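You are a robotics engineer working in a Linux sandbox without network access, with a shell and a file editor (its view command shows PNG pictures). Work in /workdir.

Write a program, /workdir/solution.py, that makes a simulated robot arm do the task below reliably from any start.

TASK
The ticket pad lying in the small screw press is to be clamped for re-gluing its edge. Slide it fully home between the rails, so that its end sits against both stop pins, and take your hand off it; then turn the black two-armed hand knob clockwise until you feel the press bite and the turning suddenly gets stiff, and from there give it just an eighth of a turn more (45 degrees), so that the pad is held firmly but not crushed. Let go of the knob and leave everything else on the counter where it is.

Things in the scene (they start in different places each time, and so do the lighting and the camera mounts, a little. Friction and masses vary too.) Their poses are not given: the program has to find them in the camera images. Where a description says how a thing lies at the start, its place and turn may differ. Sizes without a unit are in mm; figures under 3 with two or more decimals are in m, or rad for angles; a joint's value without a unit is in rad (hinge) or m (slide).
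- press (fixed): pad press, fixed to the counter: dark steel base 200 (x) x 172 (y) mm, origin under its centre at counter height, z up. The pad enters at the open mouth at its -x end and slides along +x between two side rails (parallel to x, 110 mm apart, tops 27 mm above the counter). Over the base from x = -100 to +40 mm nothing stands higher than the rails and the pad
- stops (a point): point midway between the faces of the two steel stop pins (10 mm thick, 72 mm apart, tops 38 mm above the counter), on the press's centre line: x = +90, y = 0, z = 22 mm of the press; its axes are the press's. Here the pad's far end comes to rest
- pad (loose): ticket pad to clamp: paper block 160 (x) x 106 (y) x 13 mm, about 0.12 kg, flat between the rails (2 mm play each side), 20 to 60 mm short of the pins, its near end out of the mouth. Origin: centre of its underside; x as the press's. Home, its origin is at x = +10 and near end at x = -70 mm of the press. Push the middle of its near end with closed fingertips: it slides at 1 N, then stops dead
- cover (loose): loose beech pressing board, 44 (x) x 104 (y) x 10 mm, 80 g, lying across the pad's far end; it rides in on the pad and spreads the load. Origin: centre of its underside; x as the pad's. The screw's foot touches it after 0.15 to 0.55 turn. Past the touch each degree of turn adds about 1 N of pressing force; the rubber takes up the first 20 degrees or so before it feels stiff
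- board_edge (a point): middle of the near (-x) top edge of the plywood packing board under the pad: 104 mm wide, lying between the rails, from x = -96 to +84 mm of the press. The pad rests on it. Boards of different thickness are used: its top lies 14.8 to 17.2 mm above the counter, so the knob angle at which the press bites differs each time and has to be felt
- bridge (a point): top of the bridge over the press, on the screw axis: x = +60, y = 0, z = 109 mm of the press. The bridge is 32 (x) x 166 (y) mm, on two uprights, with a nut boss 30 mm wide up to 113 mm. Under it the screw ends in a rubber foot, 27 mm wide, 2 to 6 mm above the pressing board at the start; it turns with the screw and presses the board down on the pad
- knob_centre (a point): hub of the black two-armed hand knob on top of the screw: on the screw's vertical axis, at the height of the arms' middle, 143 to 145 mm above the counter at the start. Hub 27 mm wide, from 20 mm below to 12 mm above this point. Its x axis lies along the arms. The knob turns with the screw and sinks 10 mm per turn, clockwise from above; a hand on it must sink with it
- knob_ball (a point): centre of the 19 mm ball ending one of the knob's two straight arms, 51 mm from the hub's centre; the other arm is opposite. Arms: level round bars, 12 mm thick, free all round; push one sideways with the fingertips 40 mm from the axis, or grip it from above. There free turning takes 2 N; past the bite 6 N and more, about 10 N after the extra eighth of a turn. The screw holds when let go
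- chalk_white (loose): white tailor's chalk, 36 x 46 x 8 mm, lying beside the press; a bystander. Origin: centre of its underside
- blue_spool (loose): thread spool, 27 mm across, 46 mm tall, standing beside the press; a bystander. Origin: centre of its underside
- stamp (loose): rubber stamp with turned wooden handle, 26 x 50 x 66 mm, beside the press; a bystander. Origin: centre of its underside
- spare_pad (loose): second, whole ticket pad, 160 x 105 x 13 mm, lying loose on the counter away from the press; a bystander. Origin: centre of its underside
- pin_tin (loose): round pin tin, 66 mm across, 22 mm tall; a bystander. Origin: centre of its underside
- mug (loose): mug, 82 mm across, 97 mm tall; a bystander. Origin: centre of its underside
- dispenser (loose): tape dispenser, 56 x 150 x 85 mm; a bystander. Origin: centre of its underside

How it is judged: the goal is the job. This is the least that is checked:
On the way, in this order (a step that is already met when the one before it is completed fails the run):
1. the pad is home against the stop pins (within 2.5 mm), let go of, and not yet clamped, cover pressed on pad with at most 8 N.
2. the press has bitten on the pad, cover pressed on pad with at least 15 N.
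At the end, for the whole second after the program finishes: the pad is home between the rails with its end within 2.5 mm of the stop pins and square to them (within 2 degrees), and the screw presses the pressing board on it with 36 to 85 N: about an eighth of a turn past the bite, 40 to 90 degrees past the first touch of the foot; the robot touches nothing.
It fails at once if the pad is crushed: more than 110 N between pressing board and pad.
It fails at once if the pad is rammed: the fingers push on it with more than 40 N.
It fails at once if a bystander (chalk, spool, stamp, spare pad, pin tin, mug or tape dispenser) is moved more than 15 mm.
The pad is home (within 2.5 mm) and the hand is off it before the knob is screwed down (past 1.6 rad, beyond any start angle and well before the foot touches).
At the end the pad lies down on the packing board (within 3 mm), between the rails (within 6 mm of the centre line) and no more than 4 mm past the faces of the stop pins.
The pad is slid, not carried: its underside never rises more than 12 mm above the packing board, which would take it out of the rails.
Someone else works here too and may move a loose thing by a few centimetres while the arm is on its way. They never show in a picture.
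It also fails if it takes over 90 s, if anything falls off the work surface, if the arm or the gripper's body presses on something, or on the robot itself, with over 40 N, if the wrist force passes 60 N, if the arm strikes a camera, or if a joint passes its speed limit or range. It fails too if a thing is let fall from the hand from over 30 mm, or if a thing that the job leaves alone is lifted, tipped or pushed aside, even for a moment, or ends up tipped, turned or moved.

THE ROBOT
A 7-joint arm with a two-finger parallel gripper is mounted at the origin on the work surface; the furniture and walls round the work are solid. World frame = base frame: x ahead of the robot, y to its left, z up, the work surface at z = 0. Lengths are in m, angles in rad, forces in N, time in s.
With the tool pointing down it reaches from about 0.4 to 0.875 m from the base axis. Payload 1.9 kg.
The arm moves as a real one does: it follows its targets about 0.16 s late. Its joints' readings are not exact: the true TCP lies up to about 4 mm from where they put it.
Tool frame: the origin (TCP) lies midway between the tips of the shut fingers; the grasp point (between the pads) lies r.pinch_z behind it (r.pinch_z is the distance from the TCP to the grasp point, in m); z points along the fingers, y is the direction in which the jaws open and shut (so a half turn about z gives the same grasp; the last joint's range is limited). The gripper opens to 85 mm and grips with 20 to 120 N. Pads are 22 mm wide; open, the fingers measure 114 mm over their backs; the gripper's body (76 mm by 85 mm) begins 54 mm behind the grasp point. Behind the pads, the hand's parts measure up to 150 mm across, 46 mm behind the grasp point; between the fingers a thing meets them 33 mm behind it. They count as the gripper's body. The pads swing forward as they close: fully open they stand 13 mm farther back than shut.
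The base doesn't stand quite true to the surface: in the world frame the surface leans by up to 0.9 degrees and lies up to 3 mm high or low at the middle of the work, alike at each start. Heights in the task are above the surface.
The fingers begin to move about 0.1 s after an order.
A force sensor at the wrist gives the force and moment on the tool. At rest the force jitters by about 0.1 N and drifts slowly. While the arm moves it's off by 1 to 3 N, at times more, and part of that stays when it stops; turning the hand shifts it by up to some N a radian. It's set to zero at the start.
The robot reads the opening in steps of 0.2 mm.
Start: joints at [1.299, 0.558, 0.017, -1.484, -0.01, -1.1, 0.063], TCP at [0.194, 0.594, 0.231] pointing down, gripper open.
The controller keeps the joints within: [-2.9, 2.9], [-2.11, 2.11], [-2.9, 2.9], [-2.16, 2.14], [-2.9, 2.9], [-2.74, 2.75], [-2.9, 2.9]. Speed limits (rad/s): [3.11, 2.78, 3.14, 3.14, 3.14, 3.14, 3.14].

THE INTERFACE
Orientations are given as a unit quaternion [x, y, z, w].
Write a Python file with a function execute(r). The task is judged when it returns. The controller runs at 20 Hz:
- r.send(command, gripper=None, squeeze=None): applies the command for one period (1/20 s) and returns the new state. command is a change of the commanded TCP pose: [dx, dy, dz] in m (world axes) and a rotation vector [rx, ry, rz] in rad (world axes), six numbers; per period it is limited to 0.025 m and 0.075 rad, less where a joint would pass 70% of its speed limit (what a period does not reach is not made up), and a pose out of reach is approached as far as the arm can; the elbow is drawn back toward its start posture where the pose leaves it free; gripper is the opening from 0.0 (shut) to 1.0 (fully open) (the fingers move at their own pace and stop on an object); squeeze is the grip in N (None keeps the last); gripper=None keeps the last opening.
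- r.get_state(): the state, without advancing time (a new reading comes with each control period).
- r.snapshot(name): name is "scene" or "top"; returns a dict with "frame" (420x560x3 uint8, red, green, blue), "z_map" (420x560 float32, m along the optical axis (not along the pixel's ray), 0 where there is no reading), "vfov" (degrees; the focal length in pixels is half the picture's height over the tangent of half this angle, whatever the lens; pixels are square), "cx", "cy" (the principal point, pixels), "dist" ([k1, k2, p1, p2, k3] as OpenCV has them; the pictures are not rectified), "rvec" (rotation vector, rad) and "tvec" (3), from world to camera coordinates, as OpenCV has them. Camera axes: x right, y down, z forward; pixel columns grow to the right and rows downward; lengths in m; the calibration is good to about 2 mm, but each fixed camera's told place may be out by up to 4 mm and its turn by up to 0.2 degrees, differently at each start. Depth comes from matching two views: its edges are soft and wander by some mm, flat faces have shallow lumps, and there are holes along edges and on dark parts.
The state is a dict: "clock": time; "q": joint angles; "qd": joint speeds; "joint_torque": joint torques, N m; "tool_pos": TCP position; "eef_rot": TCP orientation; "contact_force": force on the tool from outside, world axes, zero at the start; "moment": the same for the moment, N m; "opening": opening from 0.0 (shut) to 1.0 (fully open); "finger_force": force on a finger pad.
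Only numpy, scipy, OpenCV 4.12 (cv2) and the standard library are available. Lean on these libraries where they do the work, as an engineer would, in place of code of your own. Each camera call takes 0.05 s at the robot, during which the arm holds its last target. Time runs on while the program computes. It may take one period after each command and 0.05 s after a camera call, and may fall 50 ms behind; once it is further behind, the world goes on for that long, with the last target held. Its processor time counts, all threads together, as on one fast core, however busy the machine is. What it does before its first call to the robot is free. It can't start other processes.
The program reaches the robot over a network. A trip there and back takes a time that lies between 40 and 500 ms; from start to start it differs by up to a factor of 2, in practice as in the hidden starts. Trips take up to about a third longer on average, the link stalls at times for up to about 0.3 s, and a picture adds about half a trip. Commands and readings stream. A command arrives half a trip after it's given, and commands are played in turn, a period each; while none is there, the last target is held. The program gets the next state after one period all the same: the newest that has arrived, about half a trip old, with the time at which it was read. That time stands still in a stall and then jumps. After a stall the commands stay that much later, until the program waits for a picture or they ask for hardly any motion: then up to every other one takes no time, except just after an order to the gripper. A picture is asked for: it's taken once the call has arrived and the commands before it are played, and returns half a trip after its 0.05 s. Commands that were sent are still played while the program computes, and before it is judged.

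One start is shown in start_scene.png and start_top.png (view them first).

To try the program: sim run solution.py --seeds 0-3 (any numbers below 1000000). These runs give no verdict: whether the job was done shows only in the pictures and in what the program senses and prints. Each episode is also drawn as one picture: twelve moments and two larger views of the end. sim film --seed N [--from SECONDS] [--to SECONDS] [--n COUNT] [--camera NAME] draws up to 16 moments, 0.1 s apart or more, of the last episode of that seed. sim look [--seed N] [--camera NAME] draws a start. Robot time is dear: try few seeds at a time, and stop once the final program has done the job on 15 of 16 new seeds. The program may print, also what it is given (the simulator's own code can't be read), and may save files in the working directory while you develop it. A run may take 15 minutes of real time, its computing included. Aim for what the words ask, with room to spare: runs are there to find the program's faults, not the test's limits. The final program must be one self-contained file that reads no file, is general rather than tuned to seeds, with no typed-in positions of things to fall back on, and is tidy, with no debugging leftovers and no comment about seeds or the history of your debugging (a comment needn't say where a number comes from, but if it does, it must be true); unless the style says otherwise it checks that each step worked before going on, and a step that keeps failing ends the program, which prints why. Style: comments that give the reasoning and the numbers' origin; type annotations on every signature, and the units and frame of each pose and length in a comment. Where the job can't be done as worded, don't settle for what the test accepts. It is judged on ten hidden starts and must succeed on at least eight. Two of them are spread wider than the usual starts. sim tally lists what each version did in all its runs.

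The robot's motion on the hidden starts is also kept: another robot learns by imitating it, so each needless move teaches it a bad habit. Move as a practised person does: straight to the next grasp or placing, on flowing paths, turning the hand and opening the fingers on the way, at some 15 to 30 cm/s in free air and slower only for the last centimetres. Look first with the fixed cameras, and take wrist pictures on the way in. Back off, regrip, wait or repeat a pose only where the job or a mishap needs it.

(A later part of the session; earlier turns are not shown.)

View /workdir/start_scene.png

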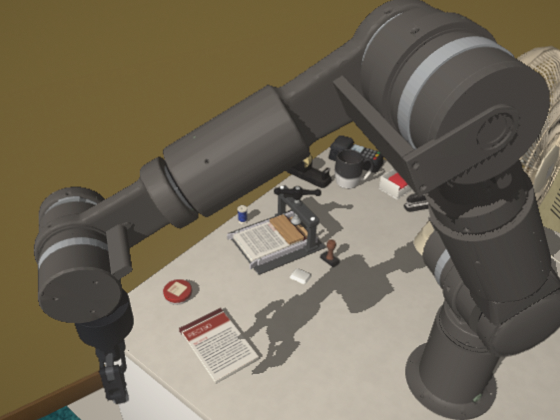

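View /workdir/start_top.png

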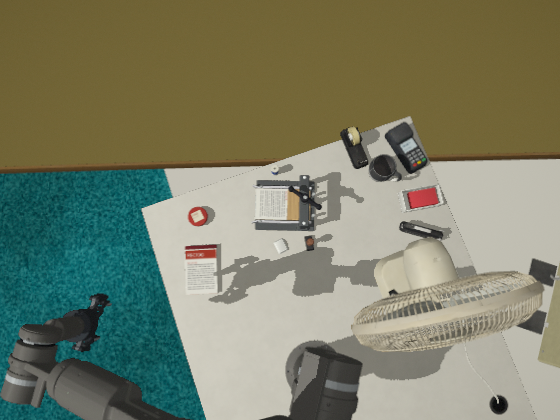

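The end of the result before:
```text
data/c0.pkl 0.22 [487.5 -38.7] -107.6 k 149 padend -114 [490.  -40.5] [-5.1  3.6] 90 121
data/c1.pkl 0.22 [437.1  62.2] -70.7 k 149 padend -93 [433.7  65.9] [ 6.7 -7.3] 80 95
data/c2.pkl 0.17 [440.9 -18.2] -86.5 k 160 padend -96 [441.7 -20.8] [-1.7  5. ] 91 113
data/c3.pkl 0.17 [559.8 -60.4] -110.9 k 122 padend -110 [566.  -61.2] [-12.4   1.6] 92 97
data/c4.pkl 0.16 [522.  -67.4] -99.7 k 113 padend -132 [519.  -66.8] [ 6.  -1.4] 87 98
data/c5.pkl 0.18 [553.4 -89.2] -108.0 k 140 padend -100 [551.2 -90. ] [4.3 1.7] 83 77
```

```bash
cd /workdir; cat > wrap.txt <<'E'

import pickle
_execute=execute
class Rec:
    def __init__(s,r):s.r=r;s.log=[];s.pics=[];s.p=np.array(r.get_state()['tool_pos']);s.tag='job'
    def get_state(s):return s.r.get_state()
    def snapshot(s,n):s.pics.append(s.r.snapshot(n));return s.pics[-1]
    def send(s,c,**k):
        import sys
        st=s.r.send(c,**k);s.p=s.p+c[:3];f=sys._getframe(2);s.log.append(dict(st,cmd=s.p,tag=f.f_code.co_name+'<'+f.f_back.f_code.co_name));return st
_clamp=clamp;info={}
def clamp(h,p,k):info.update(xy=p.xy,yaw=p.yaw,k=k,hand=h);_clamp(h,p,k)
def execute(r):
    R=Rec(r);touches=[]
    try:
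        _execute(R);n=len(R.log);print('job time',R.get_state()['clock']);h=info.pop('hand')
        h.glide([h.target+[0,0,.05],[.45,.2,.25],[.36,.42,.22]],attitude=Rotation.from_euler('xz',[np.pi,1.4]))
        for i in range(6):h.step(h.target)
        R.snapshot('top')
        if CAL:
            v=View(R.pics[-1]);v=View(R.pics[0]);P=Press(np.zeros(2),0.,v.counter).from_world(v.points);ok=[]
            for c in grid(np.arange(.4,.7,.02),np.arange(-.14,.36,.02)):
                d=np.linalg.norm(P[:,:2]-c,axis=1)
                if np.hypot(*c)>.465 and (d<.03).sum()>230 and abs(P[d<.035,2]).max()<.011 and abs(P[d<.015,2].mean())<.004 and P[d<.085,2].max()<.06:ok.append(c)
            ok=np.array(ok);rng=np.random.default_rng(int(info['xy'][0]*1e5));a=rng.uniform(0,6.28);u=np.array([np.cos(a),np.sin(a)])
            for c in ok[(ok@u).argmax()],ok[(ok@u).argmin()]:
                z=BASE_LEVELLING@[*c,1];h.glide([[*h.target[:2],.22],[*c,.24],[*c,.1],[*c,z+.008]])
                for i in range(8):h.step(h.target)
                f0=h.state['contact_force'][2]
                while h.state['contact_force'][2]-f0<3 and h.target[2]>z-.008:h.step(h.target-[0,0,.00012])
                touches.append(h.state['tool_pos']);print('touch',np.round(touches[-1]*1e3,1),round(z*1e3,1));h.glide([h.target+[0,0,.15]])
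    finally:
        info.pop('hand',0);pickle.dump(dict(log=R.log,pics=R.pics,info=info,touches=touches),open('/workdir/data/%s_%d_%d.pkl'%(NAME,info['xy'][0]*1e3,info['xy'][1]*1e3) if info else '/workdir/data/fail.pkl','wb'))
E
(cat solution.py; echo "CAL=True;NAME='A'"; cat wrap.txt) > dev.py; sim run dev.py --seeds 0-3
cat > a5.py <<'E'
import pickle,sys,glob;from plot import *
import solution as S
from scipy.spatial.transform import Rotation as Ro
np.set_printoptions(suppress=True,precision=1,linewidth=160)
rows=[];ims=[]
class H:pass
for f in sorted(glob.glob('data/%s_*.pkl'%sys.argv[1])):
    d=pickle.load(open(f,'rb'));I=d['info'];L=[l for l in d['log'] if not l['tag'].endswith('<execute') and not l['tag'].startswith('execute')];g=lambda k:np.array([l[k] for l in L]);t=g('clock');tag=g('tag');p=g('tool_pos')
    P=S.Press(I['xy'],I['yaw'],S.BASE_LEVELLING);C=S.Crank(P,I['k']);near=-1;o=[];sf=[]
    for l in L:
        h=H();h.state=l;h.attitude=Ro.from_quat(l['eef_rot']);h.side_force=lambda x:S.Hand.side_force(h,x);sf.append(np.linalg.norm(h.side_force(.005)))
        if l['tag'].startswith('tighten') or 'let_go' in l['tag']:r=C.feel(h,near);near=r[0];o.append((*r,sf[-1]))
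    o=np.array(o);sf=np.array(sf);c=o[:,3]>1.2;i0=c.argmax();end=o[c,1].max()/S.DEG;ie=np.argmax(np.where(c,o[:,1],-9))
    for n in range(i0+5,ie):
        k=S.find_touch(o[i0:n,1],o[i0:n,2])
        if k is not None and o[n,1]>k+45*S.DEG:break
    k=(k or 0)/S.DEG
    v0,v1=S.View(d['pics'][0]),S.View(d['pics'][-1]);a,_=S.fit_marks(v0,S.find_press_roughly(v0),S.MARKS,9*S.DEG);b,_=S.fit_marks(S.View(d['pics'][1]),a,S.MARKS[[1]],0)
    try:k1=S.find_knob_angle(v1,a)
    except S.Failed:k1=np.nan
    true=end+((I['k']-k1)/S.DEG-end+90)%180-90
    pl=P.from_world(p);m=np.char.startswith(tag,'push');ic=np.argmax(m&(sf>.5));pe=S.find_run_in(v0,a)
    print(f,'th0 %.0f first %.0f touch %.0f (abs %.0f) end-touch %.0f true-end %.0f | top dx %.1f scene dx %.1f dy(scene-top) %.1f | runin %.0f contact %.0f z %.1f..%.1f padF %.0f knobF %.0f Fz %.0f q4 %.3f T %.1f'%(180-I['k']/S.DEG,o[i0,1]/S.DEG,k,180-I['k']/S.DEG+k,end-k,true-end,P.from_world(np.r_[a.xy,0])[0]*1e3,P.from_world(np.r_[b.xy,0])[0]*1e3,a.from_world(np.r_[b.xy,0])[1]*1e3,pe*1e3,pl[ic,0]*1e3,pl[m&(sf>.5),2].min()*1e3,pl[m&(sf>.5),2].max()*1e3,sf[pl[:,2]<.05].max(),o[:,3].max(),abs(g('contact_force')[:,2]).max(),g('q')[:,3].min(),t[-1]))
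    sp=np.linalg.norm(np.diff(p,axis=0),axis=1)/np.maximum(np.diff(t),.04)
    rows.append(np.hstack([panel(o[:,1]/S.DEG,[o[:,2],o[:,3]],f,500,220),panel(t,[sf,np.r_[0,sp]*100,pl[:,2]*100],'F, cm/s, z cm',600,220),panel(pl[:,0].clip(-.3)*1e3,[pl[:,2].clip(0,.2)*1e3,pl[:,1].clip(-.05,.1)*1e3],'z,y vs x',400,220)]))
    ims.append(np.hstack([s['frame'][100:320,160:460,::-1] for s in(d['pics'][0],d['pics'][-1])]))
cv2.imwrite('pics/a.png',np.vstack(rows))
if len(ims)%2:ims.append(ims[0]*0)
cv2.imwrite('pics/b.png',cv2.resize(np.vstack([np.hstack(ims[i:i+2]) for i in range(0,len(ims),2)]),None,fx=1.5,fy=1.5,interpolation=cv2.INTER_CUBIC))
E
python3 a5.py A
```

View /workdir/pics/a.png

View /workdir/pics/b.png

```text
seed 0: ran (32.73 s, 0.5 s of it while the program computed)
  peaks (forces smoothed over 0.04 s; joint_speed as a share of its limit): {'wrist_N': 17.55, 'joint_speed': 0.18}
  printed:
    /workdir/dev.py:267: RuntimeWarning: invalid value encountered in divide
      bend = np.linalg.norm(np.cross(tangent, spline(u, 2)), axis=1) / np.linalg.norm(tangent, axis=1) ** 3
    pad home, -2.3 mm from where the cameras put the stop
    foot touched after 108 deg; tightened to 8.4 N on the arm
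    pad clamped, hand clear
    job time 12.525
    touch [619.5 160.   -4.8] -4.9
    touch [460.1 340.2  -6.1] -5.9
seed 1: ran (29.6 s, 0.44 s of it while the program computed)
  peaks (forces smoothed over 0.04 s; joint_speed as a share of its limit): {'wrist_N': 20.99, 'joint_speed': 0.32}
  printed:
    /workdir/dev.py:267: RuntimeWarning: invalid value encountered in divide
      bend = np.linalg.norm(np.cross(tangent, spline(u, 2)), axis=1) / np.linalg.norm(tangent, axis=1) ** 3
    pad home, -0.6 mm from where the cameras put the stop
    foot touched after 121 deg; tightened to 9.2 N on the arm
    pad clamped, hand clear
    job time 10.7417
    touch [580.2 340.2  -6.3] -5.8
    touch [458.9 -79.7  -2.6] -3.8
seed 2: ran (31.75 s, 0.47 s of it while the program computed)
  peaks (forces smoothed over 0.04 s; joint_speed as a share of its limit): {'wrist_N': 19.05, 'joint_speed': 0.21}
  printed:
    /workdir/dev.py:267: RuntimeWarning: invalid value encountered in divide
      bend = np.linalg.norm(np.cross(tangent, spline(u, 2)), axis=1) / np.linalg.norm(tangent, axis=1) ** 3
    pad home, +2.0 mm from where the cameras put the stop
    gave up: the knob has gone slack again after the bite
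    job time 12.8083
    touch [440.1 180.2  -4.7] -5.2
    touch [540.2 320.2  -6.1] -5.8
seed 3: ran (31.5 s, 0.38 s of it while the program computed)
  peaks (forces smoothed over 0.04 s; joint_speed as a share of its limit): {'wrist_N': 22.11, 'joint_speed': 0.25}
  printed:
    /workdir/dev.py:267: RuntimeWarning: invalid value encountered in divide
      bend = np.linalg.norm(np.cross(tangent, spline(u, 2)), axis=1) / np.linalg.norm(tangent, axis=1) ** 3
    pad home, -1.4 mm from where the cameras put the stop
    foot touched after 154 deg; tightened to 9.9 N on the arm
    pad clamped, hand clear
    job time 12.175
    touch [620.1  80.2  -4.1] -4.5
    touch [440.1 180.2  -4.7] -5.2
seed 0 drawn, picture: /workdir/pics/film_13_0.png
seed 1 drawn, picture: /workdir/pics/film_13_1.png
seed 2 drawn, picture: /workdir/pics/film_13_2.png
seed 3 drawn, picture: /workdir/pics/film_13_3.png
4 run
data/A_436_62.pkl th0 31 first -3 touch 120 (abs 151) end-touch 66 true-end -0 | top dx -4.0 scene dx 5.2 dy(scene-top) 3.9 | runin -214 contact -177 z 21.8..22.3 padF 20 knobF 15 Fz 8 q4 -2.090 T 10.7
data/A_440_-16.pkl th0 20 first 6 touch 153 (abs 173) end-touch 65 true-end 6 | top dx 4.0 scene dx -1.2 dy(scene-top) -1.4 | runin -217 contact -170 z 20.2..22.1 padF 21 knobF 21 Fz 9 q4 -2.082 T 12.2
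data/A_486_-40.pkl th0 31 first -5 touch 178 (abs 209) end-touch 64 true-end -8 | top dx -1.0 scene dx -3.0 dy(scene-top) -5.9 | runin -235 contact -189 z 21.8..22.2 padF 18 knobF 14 Fz 3 q4 -2.048 T 12.8
data/A_560_-58.pkl th0 58 first 3 touch 108 (abs 166) end-touch 66 true-end 0 | top dx 0.8 scene dx 3.7 dy(scene-top) -12.1 | runin -231 contact -178 z 21.9..22.2 padF 18 knobF 17 Fz 4 q4 -1.831 T 12.5
```

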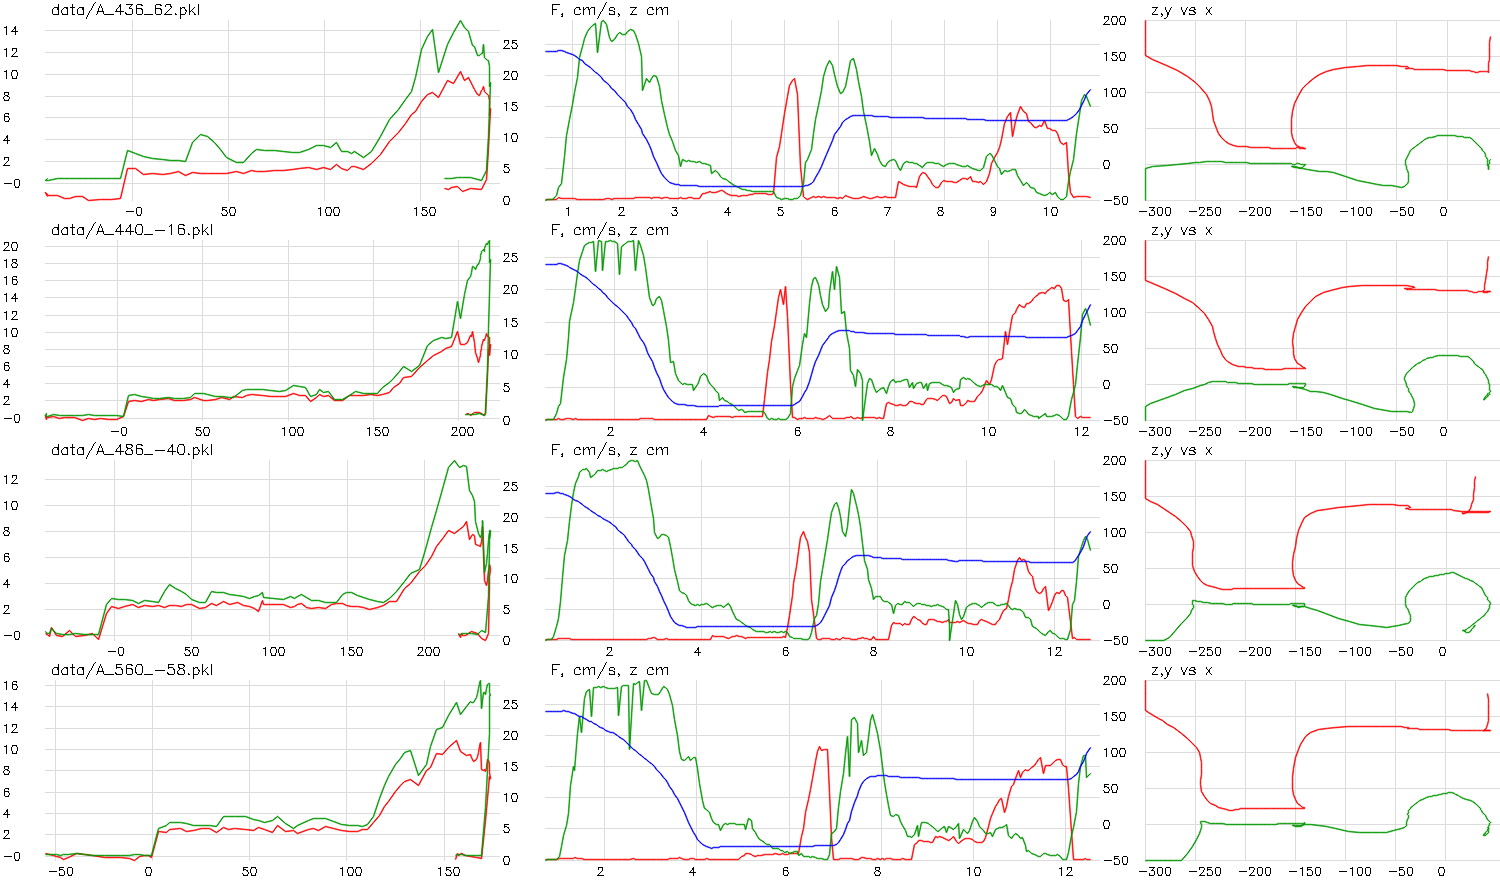

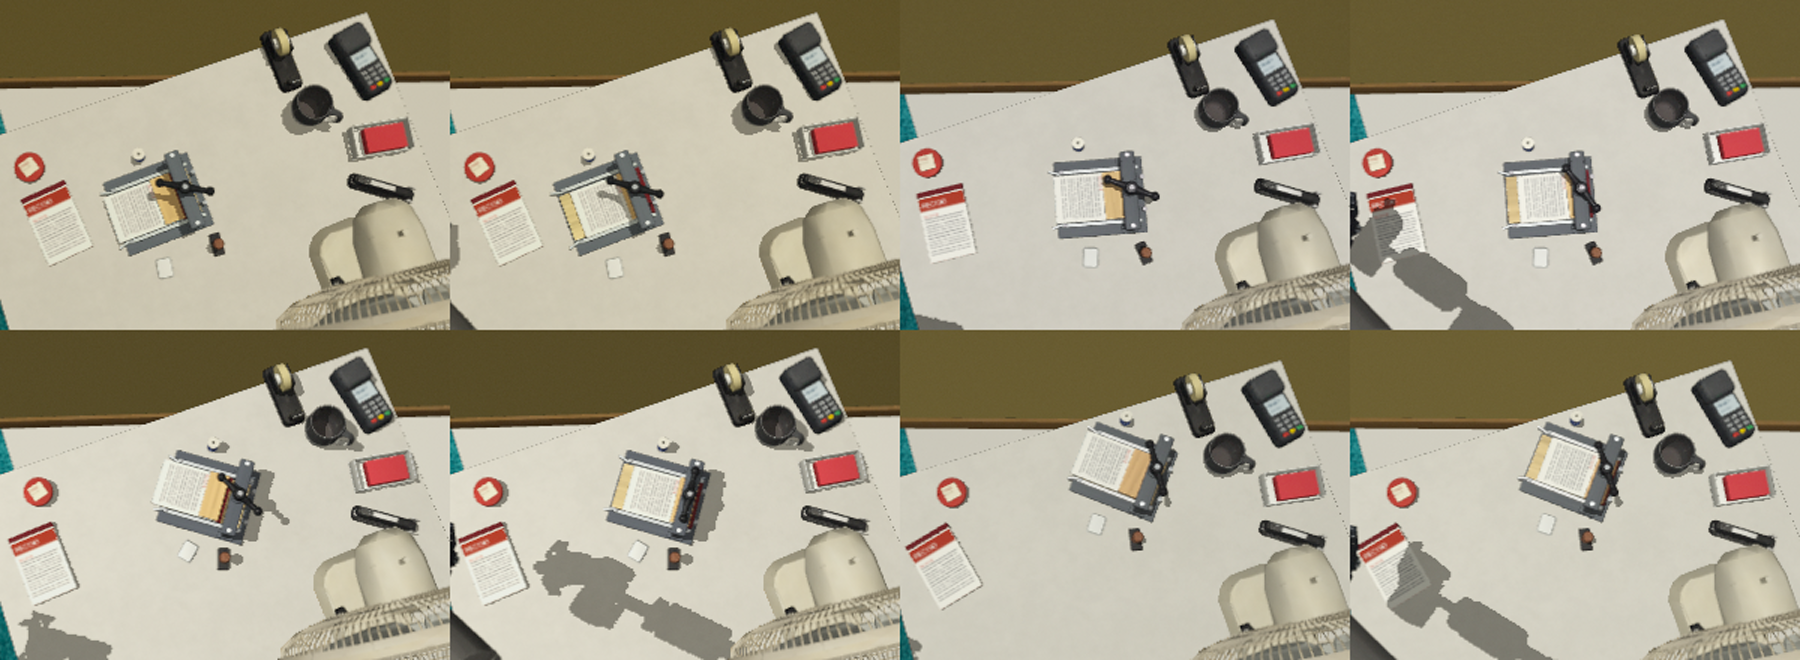

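```bash
cd /workdir; python3 - <<'E'
import numpy as np,pickle,glob
T=[t for f in glob.glob('data/A_*') for t in pickle.load(open(f,'rb'))['touches']]+[[.641,.135,-.00477],[.559,.158,-.00485],[.3635,.264,-.0054]]
T=np.array(T);A=np.c_[T[:,:2],np.ones(len(T))];x=np.linalg.lstsq(A,T[:,2],rcond=None)[0];print(x,(A@x-T[:,2])*1e3)
from viz import *
d=pickle.load(open('data/c1.pkl','rb'));P=cloud(d['top0']).reshape(-1,3);P=P[(P[:,2]>.2)&(P[:,1]<-.1)&(P[:,0]>0)]
for z in np.arange(.2,.9,.1):
    Q=P[abs(P[:,2]-z-.05)<.05]
    if len(Q):print(round(z,1),len(Q),[round(float(np.percentile(-(Q[:,1]*np.cos(a)-Q[:,0]*np.sin(a)),2)),3) for a in np.radians([-10,-20,-25])])
s=open('solution.py').read()
def rep(a,b):
    global s
    assert s.count(a)==1,a
    s=s.replace(a,b)
rep("np.array([0.0010, -0.0050, -0.0047])","np.array([%.4f, %.4f, %.4f])"%tuple(x))
rep("CRANK_RADIUS = 0.041  # m from the screw axis to the middle of the fingertips","CRANK_RADIUS = 0.038  # m from the screw axis: the fingertips ride between the hub and the ball")
rep("np.arange(90, 270) * DEG","np.arange(60, 240) * DEG  # the knob starts less than a quarter turn clockwise of 180")
rep('''        self.attitude = Rotation.from_quat(self.state["eef_rot"])
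''','''        self.attitude = Rotation.from_quat(self.state["eef_rot"])
        self.gripper_order: float | None = 0.0  # shut; goes out once, with the first move
''')
rep(", with the fingers shut.",".")
rep('''gripper=0.0)
        self.target, self.attitude = target, attitude''','''gripper=self.gripper_order)
        self.target, self.attitude, self.gripper_order = target, attitude, None''')
rep('''        bend = np.linalg.norm(np.cross(tangent, spline(u, 2)), axis=1) / np.linalg.norm(tangent, axis=1) ** 3
''','''        bend = (np.linalg.norm(np.cross(tangent, spline(u, 2)), axis=1)
                / np.maximum(np.linalg.norm(tangent, axis=1), 1e-6) ** 3)  # 1/m
''')
rep("no more than 6 mm near","no more than 5 mm near");rep("keeps the push near 20 N","keeps the push to about 20 N");rep("lead = 0.006 +","lead = 0.005 +");rep("0.013, PUSH_SPEED)","0.012, PUSH_SPEED)")
a=s.index("def tighten");b=s.index("def clamp")
s=s[:a]+'''def tighten(hand: Hand, crank: Crank) -> None:
    """Crank on to an eighth of a turn past the bite."""
    turns: list[float] = []  # rad: the arm's turn at each reading
    efforts: list[float] = []  # N at 40 mm from the axis, for each of those
    touch, met, clock = None, False, hand.state["clock"]
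    deadline = clock + 25.0
    while clock < deadline:
        finger_turn, arm_turn, effort = crank.feel(hand)
        load = np.linalg.norm(hand.side_force(CRANK_DEPTH))
        met = met or load > 1.2  # N; free turning takes 2
        if load > 35.0:  # N; the wrist may bear 60
            raise Failed("the knob is jammed")
        # Use fresh readings from when the fingers are surely on the arm until the hand slows
        # down for the finish, which by itself eases the effort.
        steady = arm_turn > 12 * DEG and (touch is None or turns[-1] < touch + 45 * DEG)
        if steady and hand.state["clock"] > clock:
            turns.append(arm_turn)
            efforts.append(effort)
            touch = find_touch(np.array(turns), np.array(efforts))
        clock = hand.state["clock"]

        speed = CRANK_SPEED
        if touch is not None:
            to_go = touch + TOUCH_TO_BITE + EXTRA_TURN - arm_turn
            if to_go < 4 * DEG:  # the commands still under way cover the rest
                print(f"bite after {(touch + TOUCH_TO_BITE) / DEG:.0f} degrees; the effort rose "
                      f"from {np.median(efforts[:8]):.1f} to {max(efforts):.1f} N")
                return
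            speed = np.clip(4.0 * (to_go - (crank.turn - finger_turn)), 12 * DEG, CRANK_SPEED)
        elif not met and arm_turn > 35 * DEG:
            raise Failed("the fingers did not meet the knob's arm")
        elif arm_turn > 260 * DEG:  # the touch is due by 198 degrees and felt some 20 later
            raise Failed("the press does not bite")
        # The bite is felt within 25 degrees of the touch; leading the newest reading by at most
        # 35 more, the hand cannot run past the goal while readings are late.
        crank.turn = max(crank.turn, min(crank.turn + speed * PERIOD, finger_turn + 35 * DEG))
        hand.step(crank.place(crank.turn, hand.attitude))
    raise Failed("the arm does not follow the turn of the knob")


def let_go(hand: Hand, crank: Crank) -> None:
    """Back the fingers off the knob's arm and lift them out above the knob."""
    off, behind = (crank.place(crank.turn - back * DEG, hand.attitude) for back in (20, 32))
    hand.glide([off, behind + [0, 0, 0.008], behind + [0, 0, 0.070]])
    for _ in range(round(2.0 / PERIOD)):  # the readings need a moment to catch up
        above = hand.state["tool_pos"][2] > behind[2] + 0.045  # m; the cap is 24 mm above the tips
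        if above and np.linalg.norm(hand.side_force(0.0)) < 2.0:
            return
        hand.step(hand.target)
    raise Failed("the hand did not come free of the knob")


'''+s[b:]
rep("tighten(hand, crank, entry)","tighten(hand, crank)")
rep("    entry = -58 * DEG  # the fingers meet the arm at about -33 degrees\n","")
rep('''way_in = [crank.place(entry - 14 * DEG, attitude, 0.075), crank.place(entry - 16 * DEG, attitude, 0.044),
              crank.place(entry, attitude)]''','''way_in = [crank.place(crank.turn - 14 * DEG, attitude, 0.075),
              crank.place(crank.turn - 16 * DEG, attitude, CRANK_RADIUS + 0.003),
              crank.place(crank.turn, attitude)]''')
rep('''the pushed arm at the start
''','''the pushed arm at the start
        self.turn = -58 * DEG  # the fingers' commanded turn; they meet the arm near -32 degrees
''')
rep('''points: np.ndarray, near: float) -> np.ndarray:
        """Turns at which points (m, press frame) lie, within half a round of the turn 'near'."""''','''points: np.ndarray) -> np.ndarray:
        """Turns at which points (m, press frame) lie, within half a round of the commanded turn."""''')
rep("return near + (turn - near + np.pi)","return self.turn + (turn - self.turn + np.pi)")
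rep("hand: Hand, near: float)","hand: Hand)");rep("(outline, near)","(outline)");rep("(middle), near))","(middle)))")
open('solution.py','w').write(s)
t=open('a5.py').read().replace("r=C.feel(h,near);near=r[0]","r=C.feel(h);C.turn=r[0]")
t=t.replace("    sp=np","""    g0,g1=[cv2.GaussianBlur(d['pics'][i]['frame'].astype('f4'),(0,0),1) for i in(0,-1)]
    sp=np""")
open('a5.py','w').write(t)
E
(cat solution.py; echo "CAL=False;NAME='B'"; cat wrap.txt) > dev.py; sim run dev.py --seeds 4-11; python3 a5.py B
```

View /workdir/pics/a.png

View /workdir/pics/b.png

```text
[-0.00159254 -0.00851006 -0.00249204] [-0.07031549 -0.00776014 -0.07360919 -0.06418658 -0.01513695  0.00588262
 -0.06826356 -0.02044568  0.1082823   0.12313894  0.08241373]
0.2 3830 [-0.044, -0.201, -0.277]
0.3 6936 [-0.04, -0.197, -0.273]
0.4 6458 [-0.045, -0.202, -0.278]
0.5 3335 [-0.039, -0.195, -0.272]
seed 4: ran (17.27 s, 0.05 s of it while the program computed)
  peaks (forces smoothed over 0.04 s; joint_speed as a share of its limit): {'wrist_N': 15.25, 'joint_speed': 0.16}
  printed:
    pad home, -1.8 mm from where the cameras put the stop
    bite after 127 degrees; the effort rose from 2.5 to 10.9 N
    pad clamped, hand clear
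    job time 12.6833
seed 5: ran (17.37 s, 0.07 s of it while the program computed)
  peaks (forces smoothed over 0.04 s; joint_speed as a share of its limit): {'wrist_N': 15.31, 'joint_speed': 0.19}
  printed:
    pad home, -2.5 mm from where the cameras put the stop
    bite after 140 degrees; the effort rose from 2.2 to 10.3 N
    pad clamped, hand clear
    job time 12.8667
seed 6: stopped at 0.52 s: the program stopped with an error, or used up its computing time (0.52 s)
  peaks (forces smoothed over 0.04 s; joint_speed as a share of its limit): {'wrist_N': 0.11, 'joint_speed': 0.0}
  printed:
    Traceback (most recent call last):
      File "/workdir/dev.py", line 513, in execute
        _execute(R);n=len(R.log);print('job time',R.get_state()['clock']);h=info.pop('hand')
                                                                            ~~~~~~~~^^^^^^^^
    KeyError: 'hand'
    gave up: the knob's arms cannot be made out
    job time 0.45
seed 7: ran (17.48 s)
  peaks (forces smoothed over 0.04 s; joint_speed as a share of its limit): {'wrist_N': 15.9, 'joint_speed': 0.18}
  printed:
    pad home, -1.8 mm from where the cameras put the stop
    bite after 191 degrees; the effort rose from 2.5 to 9.8 N
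    pad clamped, hand clear
    job time 13.0917
seed 8: ran (18.31 s)
  peaks (forces smoothed over 0.04 s; joint_speed as a share of its limit): {'wrist_N': 22.61, 'joint_speed': 0.28}
  printed:
    pad home, -1.1 mm from where the cameras put the stop
    bite after 145 degrees; the effort rose from 3.4 to 10.5 N
    pad clamped, hand clear
    job time 13.8583
seed 9: ran (15.13 s)
  peaks (forces smoothed over 0.04 s; joint_speed as a share of its limit): {'wrist_N': 20.17, 'joint_speed': 0.28}
  printed:
    pad home, -0.2 mm from where the cameras put the stop
    bite after 100 degrees; the effort rose from 1.8 to 10.1 N
    pad clamped, hand clear
    job time 11.025
seed 10: ran (17.7 s, 0.05 s of it while the program computed)
  peaks (forces smoothed over 0.04 s; joint_speed as a share of its limit): {'wrist_N': 18.14, 'joint_speed': 0.18}
  printed:
    pad home, +1.2 mm from where the cameras put the stop
    bite after 135 degrees; the effort rose from 2.2 to 9.0 N
    pad clamped, hand clear
    job time 12.8917
seed 11: ran (16.78 s, 0.06 s of it while the program computed)
  peaks (forces smoothed over 0.04 s; joint_speed as a share of its limit): {'wrist_N': 17.03, 'joint_speed': 0.17}
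  printed:
    pad home, -2.9 mm from where the cameras put the stop
    bite after 169 degrees; the effort rose from 3.1 to 8.2 N
    pad clamped, hand clear
    job time 12.275
seed 4 drawn, picture: /workdir/pics/film_21_4.png
seed 5 drawn, picture: /workdir/pics/film_21_5.png
seed 7 drawn, picture: /workdir/pics/film_21_7.png
seed 8 drawn, picture: /workdir/pics/film_21_8.png
seed 9 drawn, picture: /workdir/pics/film_21_9.png
seed 10 drawn, picture: /workdir/pics/film_21_10.png
seed 11 drawn, picture: /workdir/pics/film_21_11.png
8 run
data/B_474_45.pkl th0 69 first -2 touch 81 (abs 150) end-touch 65 true-end -1 | top dx 0.2 scene dx 0.2 dy(scene-top) -5.3 | runin -251 contact -200 z 21.4..22.4 padF 19 knobF 15 Fz 5 q4 -2.027 T 11.0
data/B_478_-65.pkl th0 56 first -2 touch 125 (abs 181) end-touch 65 true-end -2 | top dx 2.3 scene dx -0.0 dy(scene-top) 1.3 | runin -251 contact -197 z 21.4..22.0 padF 21 knobF 14 Fz 8 q4 -2.097 T 13.9
data/B_480_-159.pkl th0 38 first 8 touch 116 (abs 154) end-touch 66 true-end 5 | top dx 1.1 scene dx -3.5 dy(scene-top) -7.9 | runin -237 contact -183 z 21.7..22.0 padF 19 knobF 12 Fz 3 q4 -1.962 T 12.9
data/B_505_-103.pkl th0 64 first 5 touch 149 (abs 213) end-touch 65 true-end -5 | top dx 3.7 scene dx 2.1 dy(scene-top) -0.7 | runin -215 contact -152 z 21.9..22.1 padF 14 knobF 17 Fz 3 q4 -1.972 T 12.3
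data/B_522_-65.pkl th0 67 first -2 touch 122 (abs 189) end-touch 63 true-end -6 | top dx 2.3 scene dx 2.6 dy(scene-top) 6.2 | runin -253 contact -198 z 21.8..22.1 padF 15 knobF 14 Fz 3 q4 -1.928 T 12.9
data/B_553_-87.pkl th0 40 first 5 touch 107 (abs 147) end-touch 65 true-end 3 | top dx 3.3 scene dx 0.4 dy(scene-top) 3.5 | runin -221 contact -166 z 21.8..22.3 padF 15 knobF 16 Fz 3 q4 -1.795 T 12.7
data/B_563_-52.pkl th0 56 first -2 touch 173 (abs 229) end-touch 67 true-end -12 | top dx 0.3 scene dx 3.3 dy(scene-top) 0.1 | runin -221 contact -168 z 21.9..22.1 padF 16 knobF 16 Fz 3 q4 -1.850 T 13.1
```

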